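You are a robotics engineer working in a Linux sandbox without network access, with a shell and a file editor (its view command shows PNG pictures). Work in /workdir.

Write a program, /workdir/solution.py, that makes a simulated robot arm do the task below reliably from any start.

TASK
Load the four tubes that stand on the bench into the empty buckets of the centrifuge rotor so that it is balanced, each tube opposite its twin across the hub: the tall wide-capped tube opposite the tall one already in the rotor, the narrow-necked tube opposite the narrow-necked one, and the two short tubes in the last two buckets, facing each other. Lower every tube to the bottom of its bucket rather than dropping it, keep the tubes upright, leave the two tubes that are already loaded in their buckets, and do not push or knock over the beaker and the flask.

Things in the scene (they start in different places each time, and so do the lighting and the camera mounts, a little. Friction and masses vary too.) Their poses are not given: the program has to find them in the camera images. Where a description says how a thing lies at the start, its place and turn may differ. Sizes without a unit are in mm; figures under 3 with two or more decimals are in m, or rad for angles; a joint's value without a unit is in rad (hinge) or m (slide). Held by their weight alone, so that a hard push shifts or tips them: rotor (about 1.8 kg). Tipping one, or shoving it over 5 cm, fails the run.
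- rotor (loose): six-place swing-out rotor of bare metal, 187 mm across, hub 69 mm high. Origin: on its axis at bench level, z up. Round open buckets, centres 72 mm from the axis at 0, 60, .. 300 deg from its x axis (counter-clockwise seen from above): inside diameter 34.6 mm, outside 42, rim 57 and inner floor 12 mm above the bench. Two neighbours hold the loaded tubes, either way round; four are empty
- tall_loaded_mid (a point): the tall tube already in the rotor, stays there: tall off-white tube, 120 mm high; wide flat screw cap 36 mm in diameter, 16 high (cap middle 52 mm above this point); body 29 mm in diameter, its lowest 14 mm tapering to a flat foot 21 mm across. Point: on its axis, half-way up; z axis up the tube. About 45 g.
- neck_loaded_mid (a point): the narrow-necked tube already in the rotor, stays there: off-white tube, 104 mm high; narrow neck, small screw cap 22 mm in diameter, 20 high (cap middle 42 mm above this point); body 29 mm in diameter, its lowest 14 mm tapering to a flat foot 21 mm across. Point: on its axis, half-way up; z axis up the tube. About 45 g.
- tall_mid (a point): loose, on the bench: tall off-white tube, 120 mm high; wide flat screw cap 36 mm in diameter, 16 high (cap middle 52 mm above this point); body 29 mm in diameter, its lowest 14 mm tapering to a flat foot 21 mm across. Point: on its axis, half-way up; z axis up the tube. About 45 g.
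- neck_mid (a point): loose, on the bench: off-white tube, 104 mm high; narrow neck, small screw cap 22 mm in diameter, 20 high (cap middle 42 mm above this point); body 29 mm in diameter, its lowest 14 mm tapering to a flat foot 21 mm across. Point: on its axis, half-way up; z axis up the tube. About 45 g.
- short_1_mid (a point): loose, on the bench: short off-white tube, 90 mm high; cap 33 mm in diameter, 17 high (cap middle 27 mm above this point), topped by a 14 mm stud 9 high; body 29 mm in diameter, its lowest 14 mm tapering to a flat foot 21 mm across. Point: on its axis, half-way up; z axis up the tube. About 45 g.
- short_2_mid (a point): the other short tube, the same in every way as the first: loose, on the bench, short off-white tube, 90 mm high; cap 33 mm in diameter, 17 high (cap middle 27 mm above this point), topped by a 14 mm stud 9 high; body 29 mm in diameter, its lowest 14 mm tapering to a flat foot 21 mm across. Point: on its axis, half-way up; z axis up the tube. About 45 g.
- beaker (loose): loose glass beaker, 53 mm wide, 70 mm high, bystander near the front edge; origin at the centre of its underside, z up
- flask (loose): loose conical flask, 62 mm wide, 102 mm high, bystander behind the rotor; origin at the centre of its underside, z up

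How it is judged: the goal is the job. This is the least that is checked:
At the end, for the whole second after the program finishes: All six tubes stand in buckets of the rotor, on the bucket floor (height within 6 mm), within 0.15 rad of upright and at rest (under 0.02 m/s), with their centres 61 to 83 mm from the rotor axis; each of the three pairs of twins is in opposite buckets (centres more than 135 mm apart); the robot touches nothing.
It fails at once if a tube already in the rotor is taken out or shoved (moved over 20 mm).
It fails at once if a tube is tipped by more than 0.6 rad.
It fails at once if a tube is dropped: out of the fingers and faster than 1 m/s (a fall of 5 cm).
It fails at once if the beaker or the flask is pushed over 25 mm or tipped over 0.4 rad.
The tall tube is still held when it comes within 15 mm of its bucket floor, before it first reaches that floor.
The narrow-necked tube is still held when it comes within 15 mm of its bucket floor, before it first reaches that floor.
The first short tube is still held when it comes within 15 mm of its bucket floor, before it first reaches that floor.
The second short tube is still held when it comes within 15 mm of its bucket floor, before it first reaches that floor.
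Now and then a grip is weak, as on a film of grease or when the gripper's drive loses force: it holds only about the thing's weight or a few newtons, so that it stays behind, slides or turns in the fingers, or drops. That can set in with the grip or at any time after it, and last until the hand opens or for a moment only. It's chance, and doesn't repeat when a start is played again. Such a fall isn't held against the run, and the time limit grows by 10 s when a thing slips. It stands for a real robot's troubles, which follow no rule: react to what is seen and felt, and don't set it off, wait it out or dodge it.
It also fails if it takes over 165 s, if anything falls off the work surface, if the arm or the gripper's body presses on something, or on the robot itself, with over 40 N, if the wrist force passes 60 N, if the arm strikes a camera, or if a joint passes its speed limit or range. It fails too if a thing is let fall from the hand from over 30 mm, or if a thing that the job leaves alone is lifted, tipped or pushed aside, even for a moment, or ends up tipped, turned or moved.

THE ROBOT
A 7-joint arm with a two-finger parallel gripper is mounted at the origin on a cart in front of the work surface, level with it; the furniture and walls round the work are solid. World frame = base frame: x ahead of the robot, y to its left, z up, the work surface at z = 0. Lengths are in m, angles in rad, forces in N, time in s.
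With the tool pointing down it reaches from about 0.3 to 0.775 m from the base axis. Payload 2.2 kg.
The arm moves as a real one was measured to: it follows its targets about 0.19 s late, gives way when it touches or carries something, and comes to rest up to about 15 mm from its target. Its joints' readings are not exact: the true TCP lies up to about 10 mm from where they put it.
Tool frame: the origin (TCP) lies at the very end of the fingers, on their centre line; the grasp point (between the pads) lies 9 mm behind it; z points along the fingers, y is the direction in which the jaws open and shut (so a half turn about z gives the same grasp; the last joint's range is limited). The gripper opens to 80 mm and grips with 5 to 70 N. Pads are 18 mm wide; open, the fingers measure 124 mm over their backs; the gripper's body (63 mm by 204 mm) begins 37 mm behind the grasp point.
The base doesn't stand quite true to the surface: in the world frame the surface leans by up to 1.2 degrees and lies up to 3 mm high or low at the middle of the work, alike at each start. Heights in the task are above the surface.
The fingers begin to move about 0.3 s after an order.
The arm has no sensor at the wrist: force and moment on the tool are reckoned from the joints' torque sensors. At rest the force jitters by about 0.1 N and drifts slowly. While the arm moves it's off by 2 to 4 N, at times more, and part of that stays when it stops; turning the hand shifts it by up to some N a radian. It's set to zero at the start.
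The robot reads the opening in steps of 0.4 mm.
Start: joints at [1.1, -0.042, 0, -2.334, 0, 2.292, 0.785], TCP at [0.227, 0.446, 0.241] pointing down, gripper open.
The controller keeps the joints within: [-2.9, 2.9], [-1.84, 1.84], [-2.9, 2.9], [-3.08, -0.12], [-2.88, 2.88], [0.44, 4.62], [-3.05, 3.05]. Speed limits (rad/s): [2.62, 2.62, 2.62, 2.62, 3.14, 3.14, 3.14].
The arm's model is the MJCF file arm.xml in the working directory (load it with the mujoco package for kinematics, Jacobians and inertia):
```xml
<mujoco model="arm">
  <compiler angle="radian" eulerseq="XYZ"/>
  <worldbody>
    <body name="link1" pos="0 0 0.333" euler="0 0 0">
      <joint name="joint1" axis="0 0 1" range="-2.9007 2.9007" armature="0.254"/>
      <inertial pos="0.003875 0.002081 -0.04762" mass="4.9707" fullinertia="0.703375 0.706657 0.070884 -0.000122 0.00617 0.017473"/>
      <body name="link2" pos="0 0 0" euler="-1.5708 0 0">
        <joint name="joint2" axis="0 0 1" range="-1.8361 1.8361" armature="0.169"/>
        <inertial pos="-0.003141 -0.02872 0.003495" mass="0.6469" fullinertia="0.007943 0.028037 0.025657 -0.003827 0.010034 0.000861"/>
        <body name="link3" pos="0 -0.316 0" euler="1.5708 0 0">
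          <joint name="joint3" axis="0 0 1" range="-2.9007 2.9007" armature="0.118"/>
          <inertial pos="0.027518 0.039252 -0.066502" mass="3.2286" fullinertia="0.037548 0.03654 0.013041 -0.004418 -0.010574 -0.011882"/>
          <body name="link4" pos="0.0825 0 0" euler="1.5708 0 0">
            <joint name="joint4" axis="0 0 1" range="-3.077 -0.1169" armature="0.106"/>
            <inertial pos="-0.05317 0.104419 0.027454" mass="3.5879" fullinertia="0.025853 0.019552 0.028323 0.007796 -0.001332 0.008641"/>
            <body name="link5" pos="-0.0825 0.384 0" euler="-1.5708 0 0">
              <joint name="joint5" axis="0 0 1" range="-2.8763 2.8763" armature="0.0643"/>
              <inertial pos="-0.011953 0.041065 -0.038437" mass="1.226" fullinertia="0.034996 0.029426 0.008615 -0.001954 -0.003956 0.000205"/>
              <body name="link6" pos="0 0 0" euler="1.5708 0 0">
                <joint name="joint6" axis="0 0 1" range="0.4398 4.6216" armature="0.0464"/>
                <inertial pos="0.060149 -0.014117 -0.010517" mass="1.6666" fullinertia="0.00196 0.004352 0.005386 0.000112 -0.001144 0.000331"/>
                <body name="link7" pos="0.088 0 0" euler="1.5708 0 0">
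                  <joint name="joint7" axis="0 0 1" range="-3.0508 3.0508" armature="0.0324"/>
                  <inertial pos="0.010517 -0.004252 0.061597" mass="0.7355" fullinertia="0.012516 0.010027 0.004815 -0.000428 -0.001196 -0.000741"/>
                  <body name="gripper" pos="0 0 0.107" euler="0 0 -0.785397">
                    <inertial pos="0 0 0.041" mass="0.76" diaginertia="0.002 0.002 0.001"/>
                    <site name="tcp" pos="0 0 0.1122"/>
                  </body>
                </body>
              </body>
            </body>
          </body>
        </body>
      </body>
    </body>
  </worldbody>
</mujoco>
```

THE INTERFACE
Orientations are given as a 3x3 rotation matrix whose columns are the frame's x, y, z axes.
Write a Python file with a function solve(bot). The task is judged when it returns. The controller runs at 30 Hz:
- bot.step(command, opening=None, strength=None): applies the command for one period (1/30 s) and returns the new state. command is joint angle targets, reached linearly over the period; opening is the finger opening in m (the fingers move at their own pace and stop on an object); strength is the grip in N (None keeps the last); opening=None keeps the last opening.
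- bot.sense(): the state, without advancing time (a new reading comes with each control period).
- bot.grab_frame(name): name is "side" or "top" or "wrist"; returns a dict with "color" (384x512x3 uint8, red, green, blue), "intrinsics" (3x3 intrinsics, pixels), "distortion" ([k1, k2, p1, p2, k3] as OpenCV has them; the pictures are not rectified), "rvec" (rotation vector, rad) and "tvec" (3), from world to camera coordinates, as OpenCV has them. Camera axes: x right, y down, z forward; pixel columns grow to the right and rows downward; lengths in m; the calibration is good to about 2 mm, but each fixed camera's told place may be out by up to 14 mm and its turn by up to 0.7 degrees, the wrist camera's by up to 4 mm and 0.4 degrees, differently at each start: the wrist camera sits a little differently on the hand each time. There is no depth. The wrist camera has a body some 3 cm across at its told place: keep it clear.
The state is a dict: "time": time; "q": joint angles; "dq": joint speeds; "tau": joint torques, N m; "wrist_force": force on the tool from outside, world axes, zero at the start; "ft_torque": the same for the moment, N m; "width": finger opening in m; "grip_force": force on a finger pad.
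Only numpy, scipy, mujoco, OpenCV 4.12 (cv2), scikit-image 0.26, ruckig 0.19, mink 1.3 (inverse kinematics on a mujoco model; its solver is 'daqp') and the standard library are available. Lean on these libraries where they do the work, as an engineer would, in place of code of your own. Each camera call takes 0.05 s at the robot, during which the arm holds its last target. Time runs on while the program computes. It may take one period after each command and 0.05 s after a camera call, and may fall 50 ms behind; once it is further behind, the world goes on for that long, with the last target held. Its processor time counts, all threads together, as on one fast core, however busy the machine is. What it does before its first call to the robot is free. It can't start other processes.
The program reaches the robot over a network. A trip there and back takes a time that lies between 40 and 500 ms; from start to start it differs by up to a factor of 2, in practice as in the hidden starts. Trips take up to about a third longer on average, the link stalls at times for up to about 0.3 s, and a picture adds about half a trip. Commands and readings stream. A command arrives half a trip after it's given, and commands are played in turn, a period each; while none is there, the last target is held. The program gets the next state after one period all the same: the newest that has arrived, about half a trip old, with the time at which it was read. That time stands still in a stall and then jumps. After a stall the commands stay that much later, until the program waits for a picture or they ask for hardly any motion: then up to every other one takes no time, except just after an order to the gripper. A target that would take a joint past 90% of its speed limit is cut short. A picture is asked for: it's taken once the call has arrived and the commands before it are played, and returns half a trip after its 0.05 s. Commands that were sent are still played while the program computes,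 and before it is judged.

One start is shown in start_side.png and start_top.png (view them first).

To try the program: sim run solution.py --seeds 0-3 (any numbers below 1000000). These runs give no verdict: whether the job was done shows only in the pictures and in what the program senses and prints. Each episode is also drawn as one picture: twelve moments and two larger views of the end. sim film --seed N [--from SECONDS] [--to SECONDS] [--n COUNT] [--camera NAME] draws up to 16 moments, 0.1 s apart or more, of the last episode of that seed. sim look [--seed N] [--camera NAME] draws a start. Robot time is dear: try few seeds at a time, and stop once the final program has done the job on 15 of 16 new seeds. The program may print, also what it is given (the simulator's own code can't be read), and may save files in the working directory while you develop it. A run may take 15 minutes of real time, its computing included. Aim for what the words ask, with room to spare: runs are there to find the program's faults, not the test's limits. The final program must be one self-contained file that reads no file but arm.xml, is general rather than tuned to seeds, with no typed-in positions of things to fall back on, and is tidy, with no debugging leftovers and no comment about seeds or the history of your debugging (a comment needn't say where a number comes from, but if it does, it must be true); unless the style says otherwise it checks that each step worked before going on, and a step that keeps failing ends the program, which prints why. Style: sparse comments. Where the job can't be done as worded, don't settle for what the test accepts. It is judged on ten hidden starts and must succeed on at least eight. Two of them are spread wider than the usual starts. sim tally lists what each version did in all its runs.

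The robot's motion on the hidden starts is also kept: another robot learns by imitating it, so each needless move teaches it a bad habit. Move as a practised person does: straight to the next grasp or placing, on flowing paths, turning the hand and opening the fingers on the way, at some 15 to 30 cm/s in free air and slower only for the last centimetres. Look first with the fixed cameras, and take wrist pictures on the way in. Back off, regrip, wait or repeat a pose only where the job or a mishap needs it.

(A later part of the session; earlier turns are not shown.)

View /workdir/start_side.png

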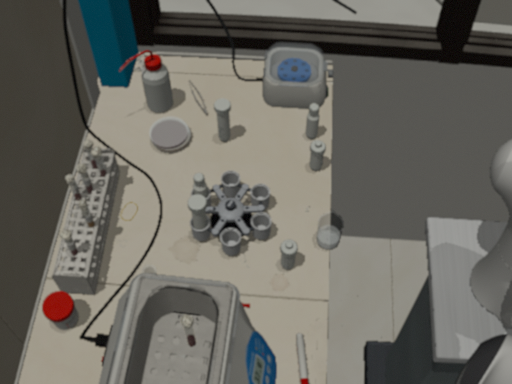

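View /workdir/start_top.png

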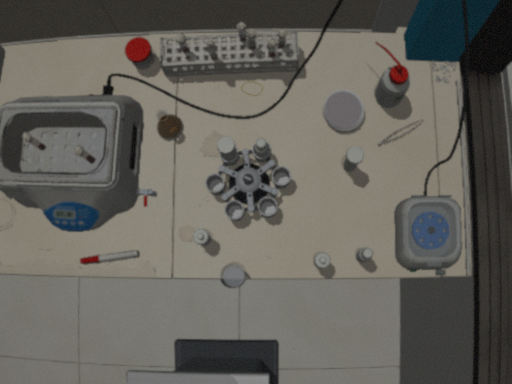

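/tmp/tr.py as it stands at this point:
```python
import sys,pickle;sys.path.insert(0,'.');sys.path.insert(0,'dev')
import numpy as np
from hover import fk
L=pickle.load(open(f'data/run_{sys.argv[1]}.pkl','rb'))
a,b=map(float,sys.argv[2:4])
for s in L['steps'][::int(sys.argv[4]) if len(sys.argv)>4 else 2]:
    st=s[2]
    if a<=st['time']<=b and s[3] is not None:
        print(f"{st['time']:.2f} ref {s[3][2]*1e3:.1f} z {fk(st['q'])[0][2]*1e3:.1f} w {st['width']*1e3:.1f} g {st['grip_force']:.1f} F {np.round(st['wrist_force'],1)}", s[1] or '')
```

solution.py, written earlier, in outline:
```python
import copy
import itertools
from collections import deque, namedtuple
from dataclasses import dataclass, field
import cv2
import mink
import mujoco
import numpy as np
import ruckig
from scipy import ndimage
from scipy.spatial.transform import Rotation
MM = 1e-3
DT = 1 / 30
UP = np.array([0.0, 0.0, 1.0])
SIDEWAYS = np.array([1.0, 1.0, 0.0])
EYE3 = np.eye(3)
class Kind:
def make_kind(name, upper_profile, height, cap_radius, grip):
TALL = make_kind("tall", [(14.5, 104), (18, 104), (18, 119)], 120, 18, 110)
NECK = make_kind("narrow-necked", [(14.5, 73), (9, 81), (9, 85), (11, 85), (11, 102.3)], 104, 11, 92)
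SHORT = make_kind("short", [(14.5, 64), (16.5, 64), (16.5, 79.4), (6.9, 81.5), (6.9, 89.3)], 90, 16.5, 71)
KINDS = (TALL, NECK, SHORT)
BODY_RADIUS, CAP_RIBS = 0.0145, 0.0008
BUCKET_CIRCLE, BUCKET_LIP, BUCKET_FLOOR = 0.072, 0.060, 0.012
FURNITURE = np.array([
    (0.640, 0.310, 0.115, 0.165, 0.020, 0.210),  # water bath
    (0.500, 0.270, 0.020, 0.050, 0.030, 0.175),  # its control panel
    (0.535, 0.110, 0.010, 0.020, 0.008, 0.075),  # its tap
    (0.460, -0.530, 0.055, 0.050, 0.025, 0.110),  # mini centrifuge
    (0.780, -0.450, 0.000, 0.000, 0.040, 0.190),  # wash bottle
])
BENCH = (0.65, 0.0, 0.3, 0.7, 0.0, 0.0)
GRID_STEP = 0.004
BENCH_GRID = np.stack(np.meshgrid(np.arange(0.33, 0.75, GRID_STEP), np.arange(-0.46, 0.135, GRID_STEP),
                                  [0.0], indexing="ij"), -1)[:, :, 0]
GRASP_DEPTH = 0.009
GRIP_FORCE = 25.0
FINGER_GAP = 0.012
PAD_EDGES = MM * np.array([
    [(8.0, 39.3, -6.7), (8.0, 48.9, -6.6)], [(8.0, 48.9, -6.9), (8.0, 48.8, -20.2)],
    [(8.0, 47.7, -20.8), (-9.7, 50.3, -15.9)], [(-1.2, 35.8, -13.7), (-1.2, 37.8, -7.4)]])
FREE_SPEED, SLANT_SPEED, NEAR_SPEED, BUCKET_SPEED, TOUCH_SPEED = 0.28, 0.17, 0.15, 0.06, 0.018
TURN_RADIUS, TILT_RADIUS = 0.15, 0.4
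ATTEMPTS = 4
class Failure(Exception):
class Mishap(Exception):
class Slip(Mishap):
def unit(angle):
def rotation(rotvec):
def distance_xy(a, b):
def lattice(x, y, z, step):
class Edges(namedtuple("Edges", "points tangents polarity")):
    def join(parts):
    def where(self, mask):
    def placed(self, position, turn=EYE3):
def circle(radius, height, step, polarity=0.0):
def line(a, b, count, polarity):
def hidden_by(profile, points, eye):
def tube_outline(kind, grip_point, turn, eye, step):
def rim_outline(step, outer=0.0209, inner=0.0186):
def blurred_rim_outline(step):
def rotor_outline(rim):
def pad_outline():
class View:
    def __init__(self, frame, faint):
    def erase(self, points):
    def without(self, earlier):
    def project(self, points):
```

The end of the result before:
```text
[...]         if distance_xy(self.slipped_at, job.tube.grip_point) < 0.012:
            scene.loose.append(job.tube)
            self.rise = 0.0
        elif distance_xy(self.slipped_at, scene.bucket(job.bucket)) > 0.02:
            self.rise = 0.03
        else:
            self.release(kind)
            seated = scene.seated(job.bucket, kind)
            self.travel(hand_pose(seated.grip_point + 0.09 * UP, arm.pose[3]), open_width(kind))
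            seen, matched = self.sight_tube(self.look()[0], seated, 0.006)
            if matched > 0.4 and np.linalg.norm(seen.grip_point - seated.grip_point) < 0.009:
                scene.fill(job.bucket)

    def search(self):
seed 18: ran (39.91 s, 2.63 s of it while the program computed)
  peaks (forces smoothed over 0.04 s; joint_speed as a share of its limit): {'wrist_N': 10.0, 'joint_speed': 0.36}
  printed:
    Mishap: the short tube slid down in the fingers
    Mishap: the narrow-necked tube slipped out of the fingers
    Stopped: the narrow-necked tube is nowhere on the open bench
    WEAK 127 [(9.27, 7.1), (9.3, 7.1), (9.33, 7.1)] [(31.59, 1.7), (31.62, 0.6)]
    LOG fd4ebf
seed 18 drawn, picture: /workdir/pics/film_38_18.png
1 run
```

```bash
cd /workdir && python dev/show.py fd4ebf; python /tmp/tr.py fd4ebf 29 35 3; python /tmp/tr.py fd4ebf 7 14 6
```

View /tmp/m.png

```text
lag 12
29.09 ref 166.5 z 167.2 w 21.4 g 25.0 F [ 1.5  0.2 -0.3] 
29.19 ref 162.5 z 167.2 w 21.4 g 25.0 F [ 1.6 -0.  -0.4] 
29.29 ref 156.6 z 167.2 w 21.4 g 25.0 F [ 1.6  0.  -0.3] 
29.39 ref 150.6 z 167.2 w 21.4 g 25.0 F [ 1.7  0.  -0.1] 
29.49 ref 144.6 z 165.7 w 21.4 g 25.0 F [2.6 0.5 0.8] 
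29.59 ref 138.7 z 160.4 w 22.6 g 0.0 F [1.3 1.9 1.7] 
29.69 ref 132.7 z 153.9 w 26.9 g 0.0 F [1.9 0.6 0.9] 
29.79 ref 126.7 z 147.9 w 27.3 g 0.0 F [2.6 0.8 1.8] 
29.89 ref 120.7 z 142.3 w 22.6 g 0.0 F [1.7 1.2 2. ] 
29.99 ref 114.7 z 136.6 w 13.3 g 0.0 F [3.8 0.2 0.2] 
30.09 ref 110.4 z 130.7 w 3.5 g 0.0 F [1.5 0.6 1.3] 
30.19 ref 108.8 z 124.8 w 0.4 g 0.0 F [2.1 1.1 1.4] 
30.29 ref 108.8 z 121.8 w 0.4 g 1.9 F [1.8 1.1 5.4] 
30.39 ref 108.8 z 121.9 w 0.4 g 2.9 F [0.2 1.2 6. ] 
30.49 ref 108.8 z 121.9 w 0.4 g 3.2 F [0.6 0.9 6.3] 
30.58 ref 108.8 z 121.9 w 0.4 g 3.2 F [0.4 0.8 6.1] 
30.69 ref 108.8 z 121.9 w 0.4 g 3.5 F [0.3 1.1 6.8] 
30.79 ref 108.8 z 121.9 w 0.4 g 3.5 F [0.2 1.3 6.9] 
30.89 ref 108.8 z 121.8 w 5.1 g 3.3 F [0.6 0.6 7.1] 
30.99 ref 108.8 z 121.5 w 14.4 g 3.5 F [ 0.1 -0.4  6.3] 
31.09 ref 108.8 z 121.4 w 24.6 g 3.1 F [ 0.6 -1.5  6.2] 
31.18 ref 109.2 z 121.0 w 32.8 g 2.8 F [ 0.7 -0.8  6.4] 
31.29 ref 112.6 z 119.9 w 43.7 g 3.2 F [ 1.1 -0.6  7.8] 
31.39 ref 122.0 z 119.8 w 45.6 g 2.7 F [ 0.7 -1.9  6.8] 
31.49 ref 137.8 z 119.8 w 46.0 g 2.8 F [ 0.8 -1.8  7.2] 
31.59 ref 156.9 z 120.0 w 46.0 g 1.7 F [ 1.4 -1.4  5.3] 
31.68 ref 175.4 z 121.1 w 46.0 g 0.0 F [1.7 0.5 0.4] 
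31.79 ref 189.3 z 128.2 w 46.0 g 0.0 F [ 1.2  0.9 -2.5] 
31.89 ref 196.4 z 143.3 w 46.0 g 0.0 F [ 2.6  0.5 -2.1] 
31.99 ref 198.4 z 163.4 w 46.0 g 0.0 F [ 1.9  1.1 -0.6] 
32.09 ref 198.6 z 182.4 w 46.0 g 0.0 F [ 2.6  0.2 -0.1] 
32.65 ref 199.9 z 199.7 w 46.0 g 0.0 F [ 1.7  1.8 -1.2] 
32.76 ref 201.8 z 199.7 w 46.0 g 0.0 F [ 1.7  2.  -1. ] 
32.86 ref 207.4 z 199.7 w 46.0 g 0.0 F [ 1.6  2.3 -0.9] 
32.96 ref 214.9 z 199.7 w 46.0 g 0.0 F [ 1.6  2.3 -0.9] 
33.05 ref 222.0 z 199.8 w 46.0 g 0.0 F [ 1.7  2.1 -1. ] 
33.16 ref 227.9 z 202.3 w 46.0 g 0.0 F [ 2.5  0.4 -2.1] 
33.26 ref 232.5 z 209.5 w 52.3 g 0.0 F [ 2.2  0.3 -0.8] 
33.36 ref 236.1 z 218.5 w 61.6 g 0.0 F [ 4.2 -1.3 -0.2] 
33.46 ref 239.1 z 226.4 w 71.8 g 0.0 F [ 3.4 -1.7  0.6] 
33.56 ref 241.6 z 232.3 w 78.8 g 0.0 F [3.1 1.2 0.1] 
33.66 ref 243.7 z 236.3 w 79.9 g 0.0 F [ 2.8  1.1 -0.4] 
33.76 ref 245.5 z 239.2 w 79.9 g 0.0 F [2.3 0.1 0.3] 
33.86 ref 247.1 z 241.7 w 79.9 g 0.0 F [2.1 0.2 0.8] 
33.95 ref 248.3 z 243.6 w 79.9 g 0.0 F [ 2.1 -0.4  0.8] 
34.06 ref 249.4 z 245.7 w 79.9 g 0.0 F [ 2.6 -1.2  0.6] 
34.16 ref 250.2 z 247.3 w 79.9 g 0.0 F [ 1.8 -0.4  1.2] 
34.26 ref 250.9 z 248.7 w 79.9 g 0.0 F [ 1.9 -1.9  0.7] 
34.35 ref 251.4 z 249.9 w 79.9 g 0.0 F [ 1.9 -0.7 -0.4] 
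34.46 ref 251.7 z 251.3 w 79.9 g 0.0 F [ 2.7 -1.1 -0.8] 
34.56 ref 251.8 z 252.5 w 79.9 g 0.0 F [ 1.9 -0.3  0.2] 
34.66 ref 251.7 z 253.4 w 79.9 g 0.0 F [ 1.5 -0.1  0.2] 
34.75 ref 251.4 z 253.8 w 79.9 g 0.0 F [ 1.7 -0.9  0.2] 
34.86 ref 250.9 z 253.9 w 79.9 g 0.0 F [ 1.9 -0.9 -0.1] 
34.95 ref 250.0 z 253.7 w 79.9 g 0.0 F [ 1.5 -1.5 -0.3] 
7.05 ref 65.3 z 64.4 w 56.5 g 0.0 F [ 4.7 -1.2  0.8] 
7.25 ref 65.3 z 64.7 w 39.8 g 0.0 F [ 4.2 -1.4  1.5] 
7.45 ref 65.8 z 64.7 w 32.4 g 25.0 F [ 4.  -1.5  1.4] 
7.65 ref 78.4 z 64.7 w 32.4 g 25.0 F [ 4.  -1.5  1.2] 
7.85 ref 118.5 z 65.1 w 32.4 g 25.0 F [ 4.6 -1.2  0.2] 
8.05 ref 154.0 z 81.3 w 32.4 g 25.0 F [ 6.1 -1.1 -2.6] 
8.25 ref 159.1 z 127.5 w 32.4 g 25.0 F [ 5.   1.  -1.2] 
8.45 ref 150.6 z 160.6 w 32.4 g 25.0 F [5.1 0.6 1. ] 
8.64 ref 148.7 z 160.5 w 32.4 g 25.0 F [5.3 0.  0.8] 
9.38 ref 144.9 z 147.2 w 32.8 g 7.1 F [ 5.  -1.7  0.7] 
9.60 ref 134.4 z 147.2 w 32.8 g 7.1 F [ 4.9 -1.9  0.8] 
9.80 ref 122.4 z 143.3 w 32.8 g 7.1 F [4.5 0.5 1.5] 
9.99 ref 110.4 z 131.4 w 32.8 g 7.1 F [ 5.2 -0.   0.9] 
10.20 ref 98.4 z 119.2 w 32.8 g 7.1 F [ 4.7 -1.3  1.1] 
10.40 ref 86.4 z 107.5 w 32.8 g 7.1 F [ 4.9 -0.8  0.9] 
10.60 ref 78.7 z 95.3 w 32.8 g 7.1 F [ 5.1 -0.9  0.8] 
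10.80 ref 75.0 z 83.4 w 32.8 g 7.1 F [ 5.2 -0.2  1.2] 
11.00 ref 71.3 z 77.1 w 32.8 g 7.1 F [ 4.6 -1.4  0.6] 
11.18 ref 70.7 z 74.9 w 32.8 g 7.1 F [ 4.5 -1.5  1.8] 
11.40 ref 70.7 z 72.1 w 32.8 g 7.1 F [ 3.9 -0.8  1.2] 
11.60 ref 70.7 z 71.7 w 32.8 g 7.1 F [ 3.9 -0.8  1.7] 
11.79 ref 70.7 z 71.7 w 32.8 g 7.1 F [ 4.1 -0.9  1.6] 
12.00 ref 70.7 z 71.7 w 32.8 g 7.1 F [ 4.1 -0.9  1.6] 
12.20 ref 70.8 z 71.4 w 43.3 g 0.0 F [ 4.6 -1.1  1. ] 
12.40 ref 80.0 z 70.9 w 56.5 g 0.0 F [ 4.5 -0.5  1.1] 
12.60 ref 116.7 z 71.2 w 56.9 g 0.0 F [3.6 0.2 0. ] 
12.80 ref 162.4 z 82.7 w 56.9 g 0.0 F [ 5.1 -0.5 -3. ] 
12.99 ref 183.2 z 123.8 w 56.9 g 0.0 F [ 4.3 -0.4 -1.3] 
13.19 ref 188.8 z 170.9 w 56.9 g 0.0 F [4.2 1.2 0.1] 
13.39 ref 183.5 z 187.8 w 56.9 g 0.0 F [3.5 0.3 0.1] 
13.60 ref 164.6 z 189.0 w 56.9 g 0.0 F [3.1 1.6 0.8] 
13.79 ref 134.9 z 181.8 w 56.9 g 0.0 F [3.6 3.  0.3] 
14.00 ref 122.4 z 159.6 w 56.9 g 0.0 F [ 4.1 -0.3  0.6]
```

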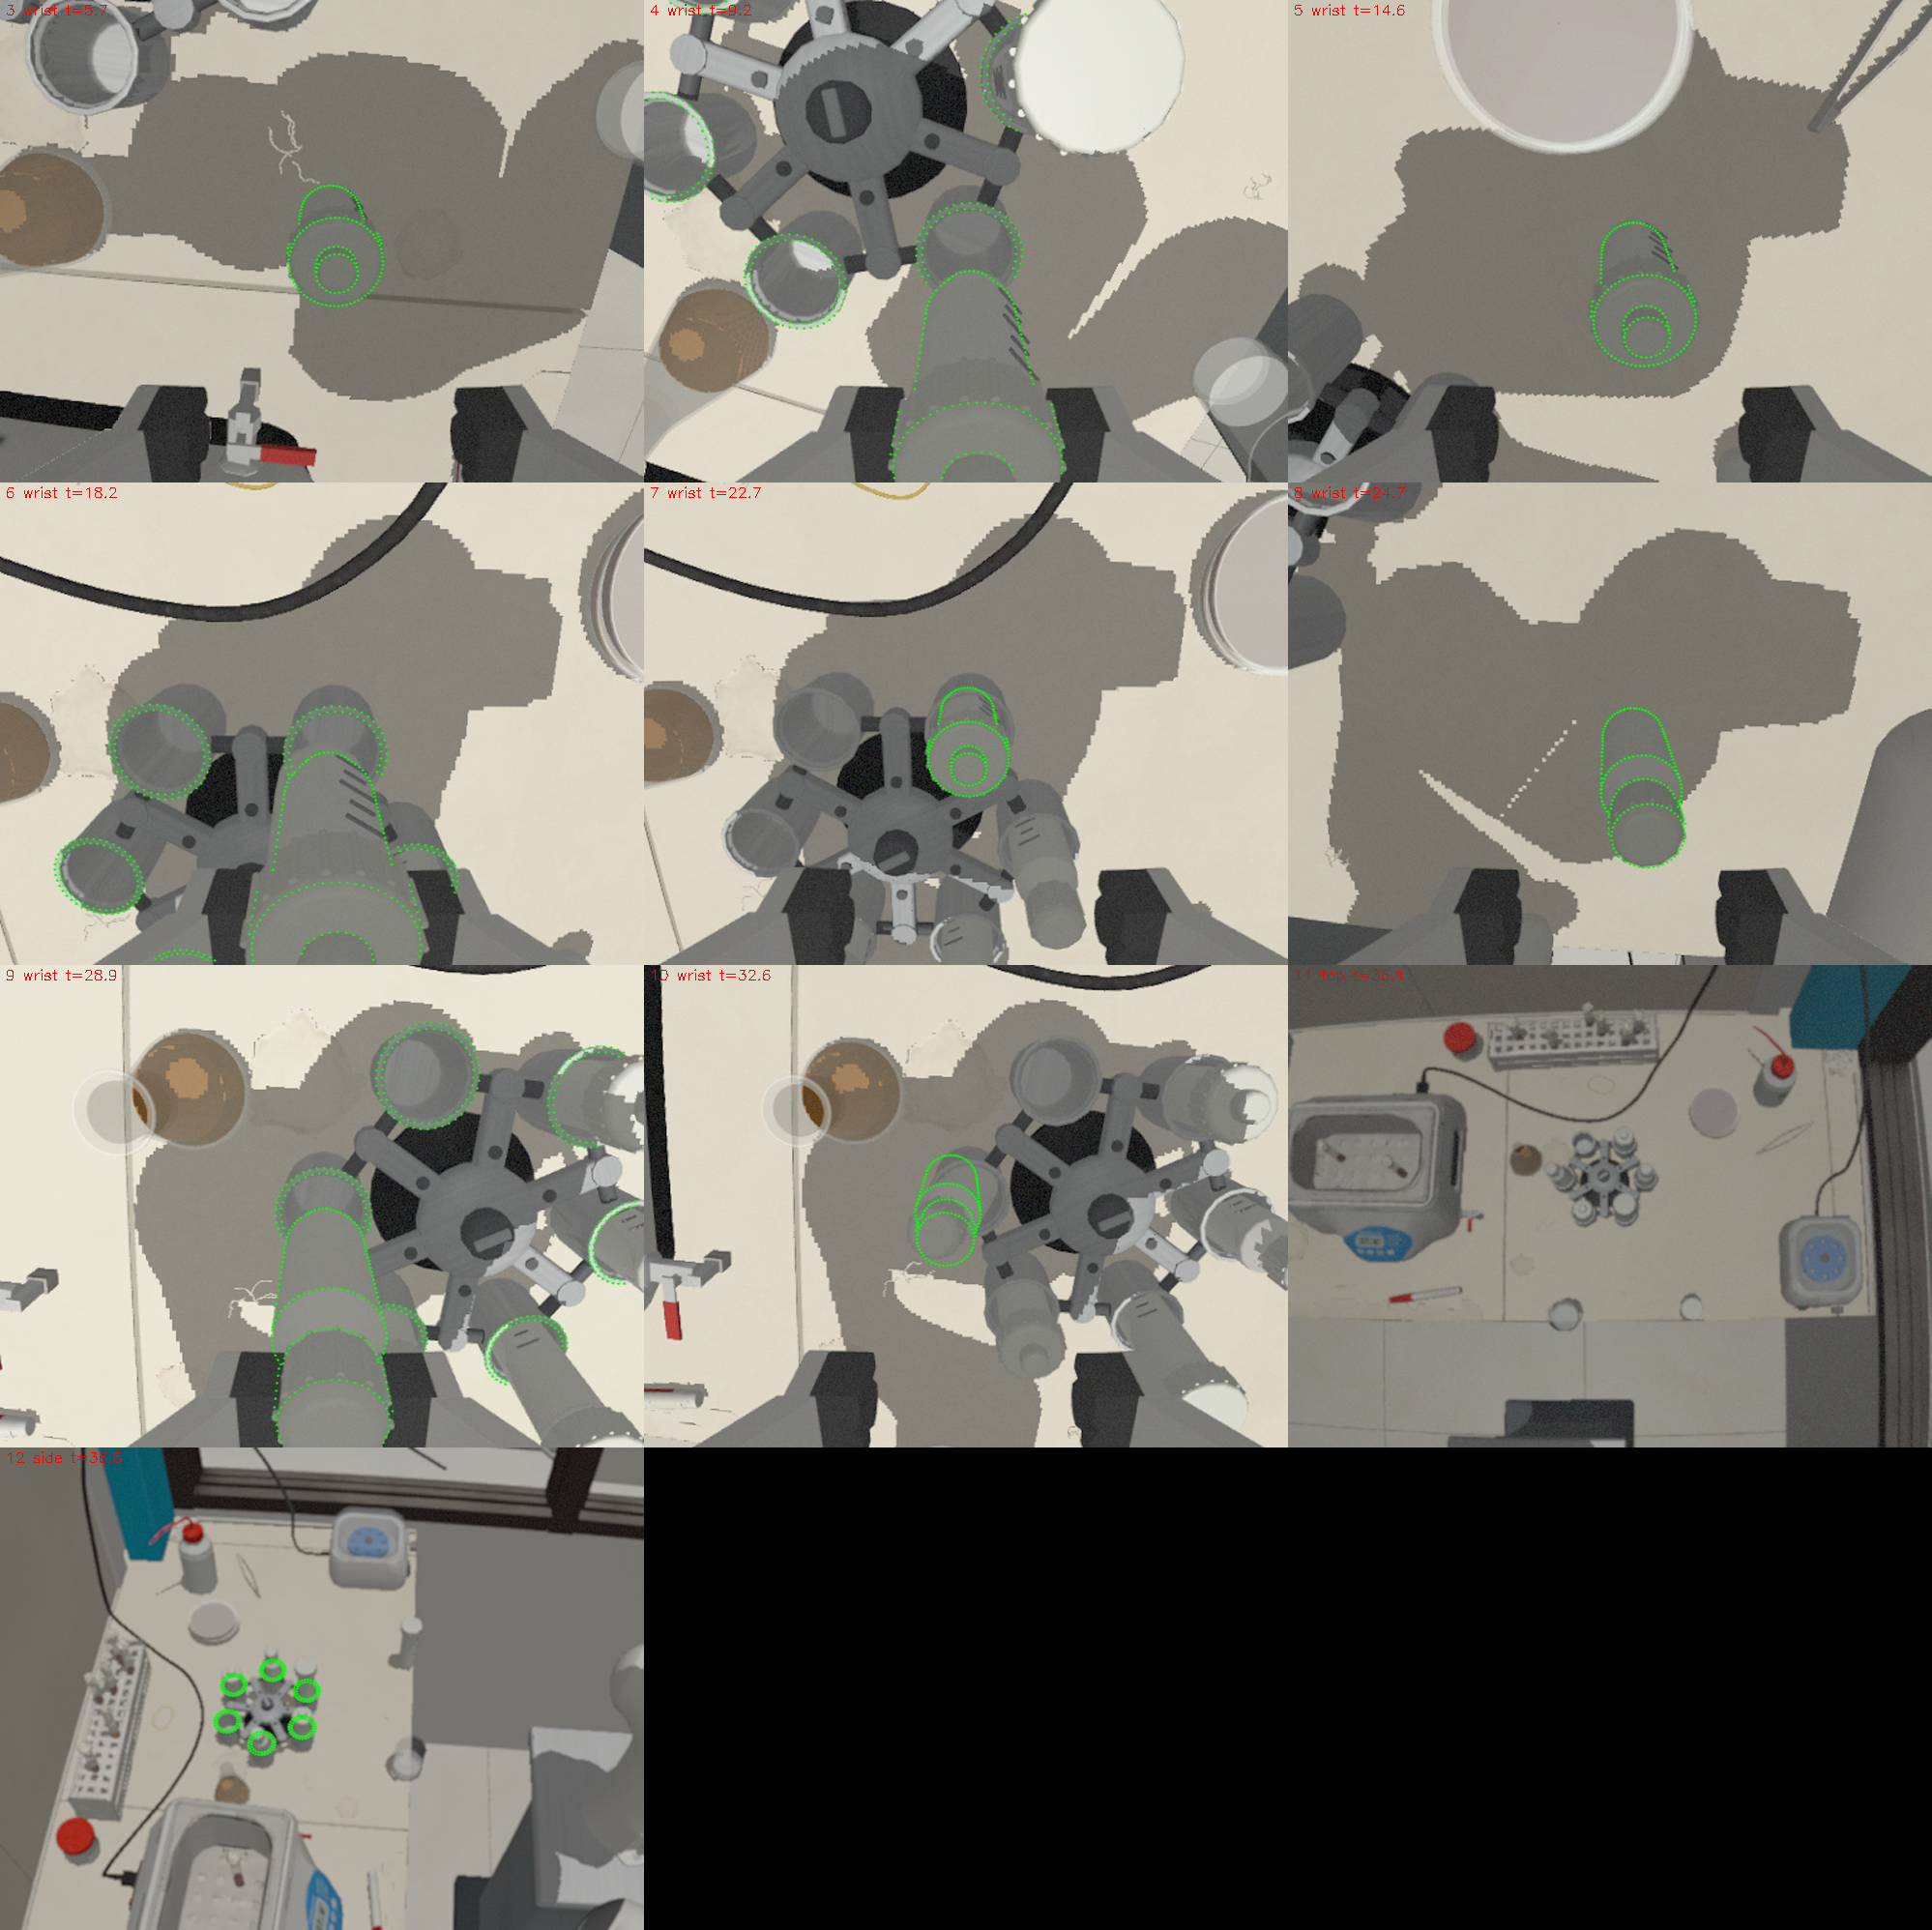

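```bash
cd /workdir && cat > /tmp/a.py <<'EOF'
import sys,pickle;sys.path.insert(0,'.');sys.path.insert(0,'dev')
from solution import *
np.set_printoptions(precision=4,suppress=True)
L=pickle.load(open('data/run_fd4ebf.pkl','rb'))
F=L['frames']
for f in L['fits']:
    if f[0]>=7: print(f[0],f[5],f[2],'->',f[4][0],round(f[4][2],2), Rotation.from_matrix(f[4][1]).as_rotvec())
rot=[f for f in L['fits'] if f[0]==9 and f[5]=='placed'][-1]
top,side=View(F[1][1],4.),View(F[2][1],4.)
sc=survey(top,side)
print(sc.loaded.keys(),{k:v.name for k,v in sc.wanted.items()})
print('loaded scores first',[(k,round(bucket_score(sc,(top,side),k,kd),2)) for k,kd in sc.loaded.items()])
sc.hub,sc.rotor_turn=rot[4][:2]
views=View(F[11][1],4.),View(F[12][1],4.)
for v in views:
    r=find_rotor(v);print(r[0],Rotation.from_matrix(r[1]).as_rotvec()); v.eye=v.eye+(sc.hub-r[0])*SIDEWAYS
for kd in KINDS: print(kd.name,[round(float(bucket_score(sc,views,k,kd)),2) for k in range(6)])
v=View(F[10][1],1.5);v.eye=[f for f in L['fits'] if f[0]==10][0][1]
rims=rotor_outline(rim_outline(.003))
h,t,m=v.fit(rims.placed,sc.hub,sc.rotor_turn,[0.005]*3+[.008,.008,.02]);print(h-sc.hub,Rotation.from_matrix(t@sc.rotor_turn.T).as_rotvec(),m)
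I=cv2.resize(F[10][1]['color'][...,::-1],None,fx=3,fy=3,interpolation=cv2.INTER_CUBIC)
I=(255*(I/255.)**.7).astype(np.uint8)
k=[k for k,kd in sc.wanted.items() if kd is NECK][0];s=sc.seated(k,NECK)
for pts,c in((rims.placed(sc.hub,sc.rotor_turn).points,(0,255,0)),(tube_outline(NECK,s.grip_point,EYE3,v.eye,.002).points,(0,0,255))):
    for u in (v.project(pts)+.5)*3-.5: cv2.circle(I,tuple(u.astype(int)),1,c,-1)
T=cv2.resize(F[11][1]['color'][120:240,200:330,::-1],None,fx=6,fy=6,interpolation=cv2.INTER_CUBIC)
I=I[100:820,400:1400];cv2.imwrite('/tmp/m.png',np.hstack([I,(255*(T/255.)**.7).astype(np.uint8)]))
EOF
python /tmp/a.py
```

View /tmp/m.png

```text
7 outline_at [ 0.6658 -0.1731  0.082 ] -> [ 0.6659 -0.1735  0.0821] 0.82 [-0.0002  0.0007 -0.0001]
8 outline_at [ 0.4966 -0.3257  0.0945] -> [ 0.4966 -0.3257  0.0945] 0.85 [-0.0017 -0.0012 -0.0001]
9 placed [ 0.608  -0.1371  0.0047] -> [ 0.6079 -0.137   0.005 ] 0.84 [-0.0066 -0.0001  0.5169]
9 outline_at [ 0.6073 -0.0655  0.1766] -> [ 0.6074 -0.0656  0.1767] 0.73 [0.009  0.0004 0.0031]
10 outline_at [ 0.6094 -0.0563  0.1131] -> [ 0.6096 -0.0554  0.1131] 0.35 [-0.     -0.0001 -0.    ]
12 placed [ 0.61  -0.116  0.   ] -> [ 0.6097 -0.1165 -0.    ] 0.56 [0.     0.     0.5202]
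12 placed [ 0.606 -0.108  0.   ] -> [ 0.6069 -0.1083 -0.    ] 0.54 [0.     0.     0.5205]
dict_keys([3, 4]) {0: 'tall', 1: 'narrow-necked', 2: 'short', 5: 'short'}
loaded scores first [(3, np.float64(1.34)), (4, np.float64(0.97))]
[ 0.6097 -0.1165 -0.    ] [0.     0.     0.5202]
[ 0.6069 -0.1083 -0.    ] [0.     0.     0.5205]
tall [0.05, 0.24, 0.55, 1.3, 0.36, 0.39]
narrow-necked [0.17, 0.68, 0.99, 0.55, 0.96, 0.81]
short [0.29, 0.58, 1.18, 0.61, 0.54, 0.86]
[-0.     -0.0006 -0.    ] [-0.0008 -0.0001 -0.0004] 0.6008230452674898
```

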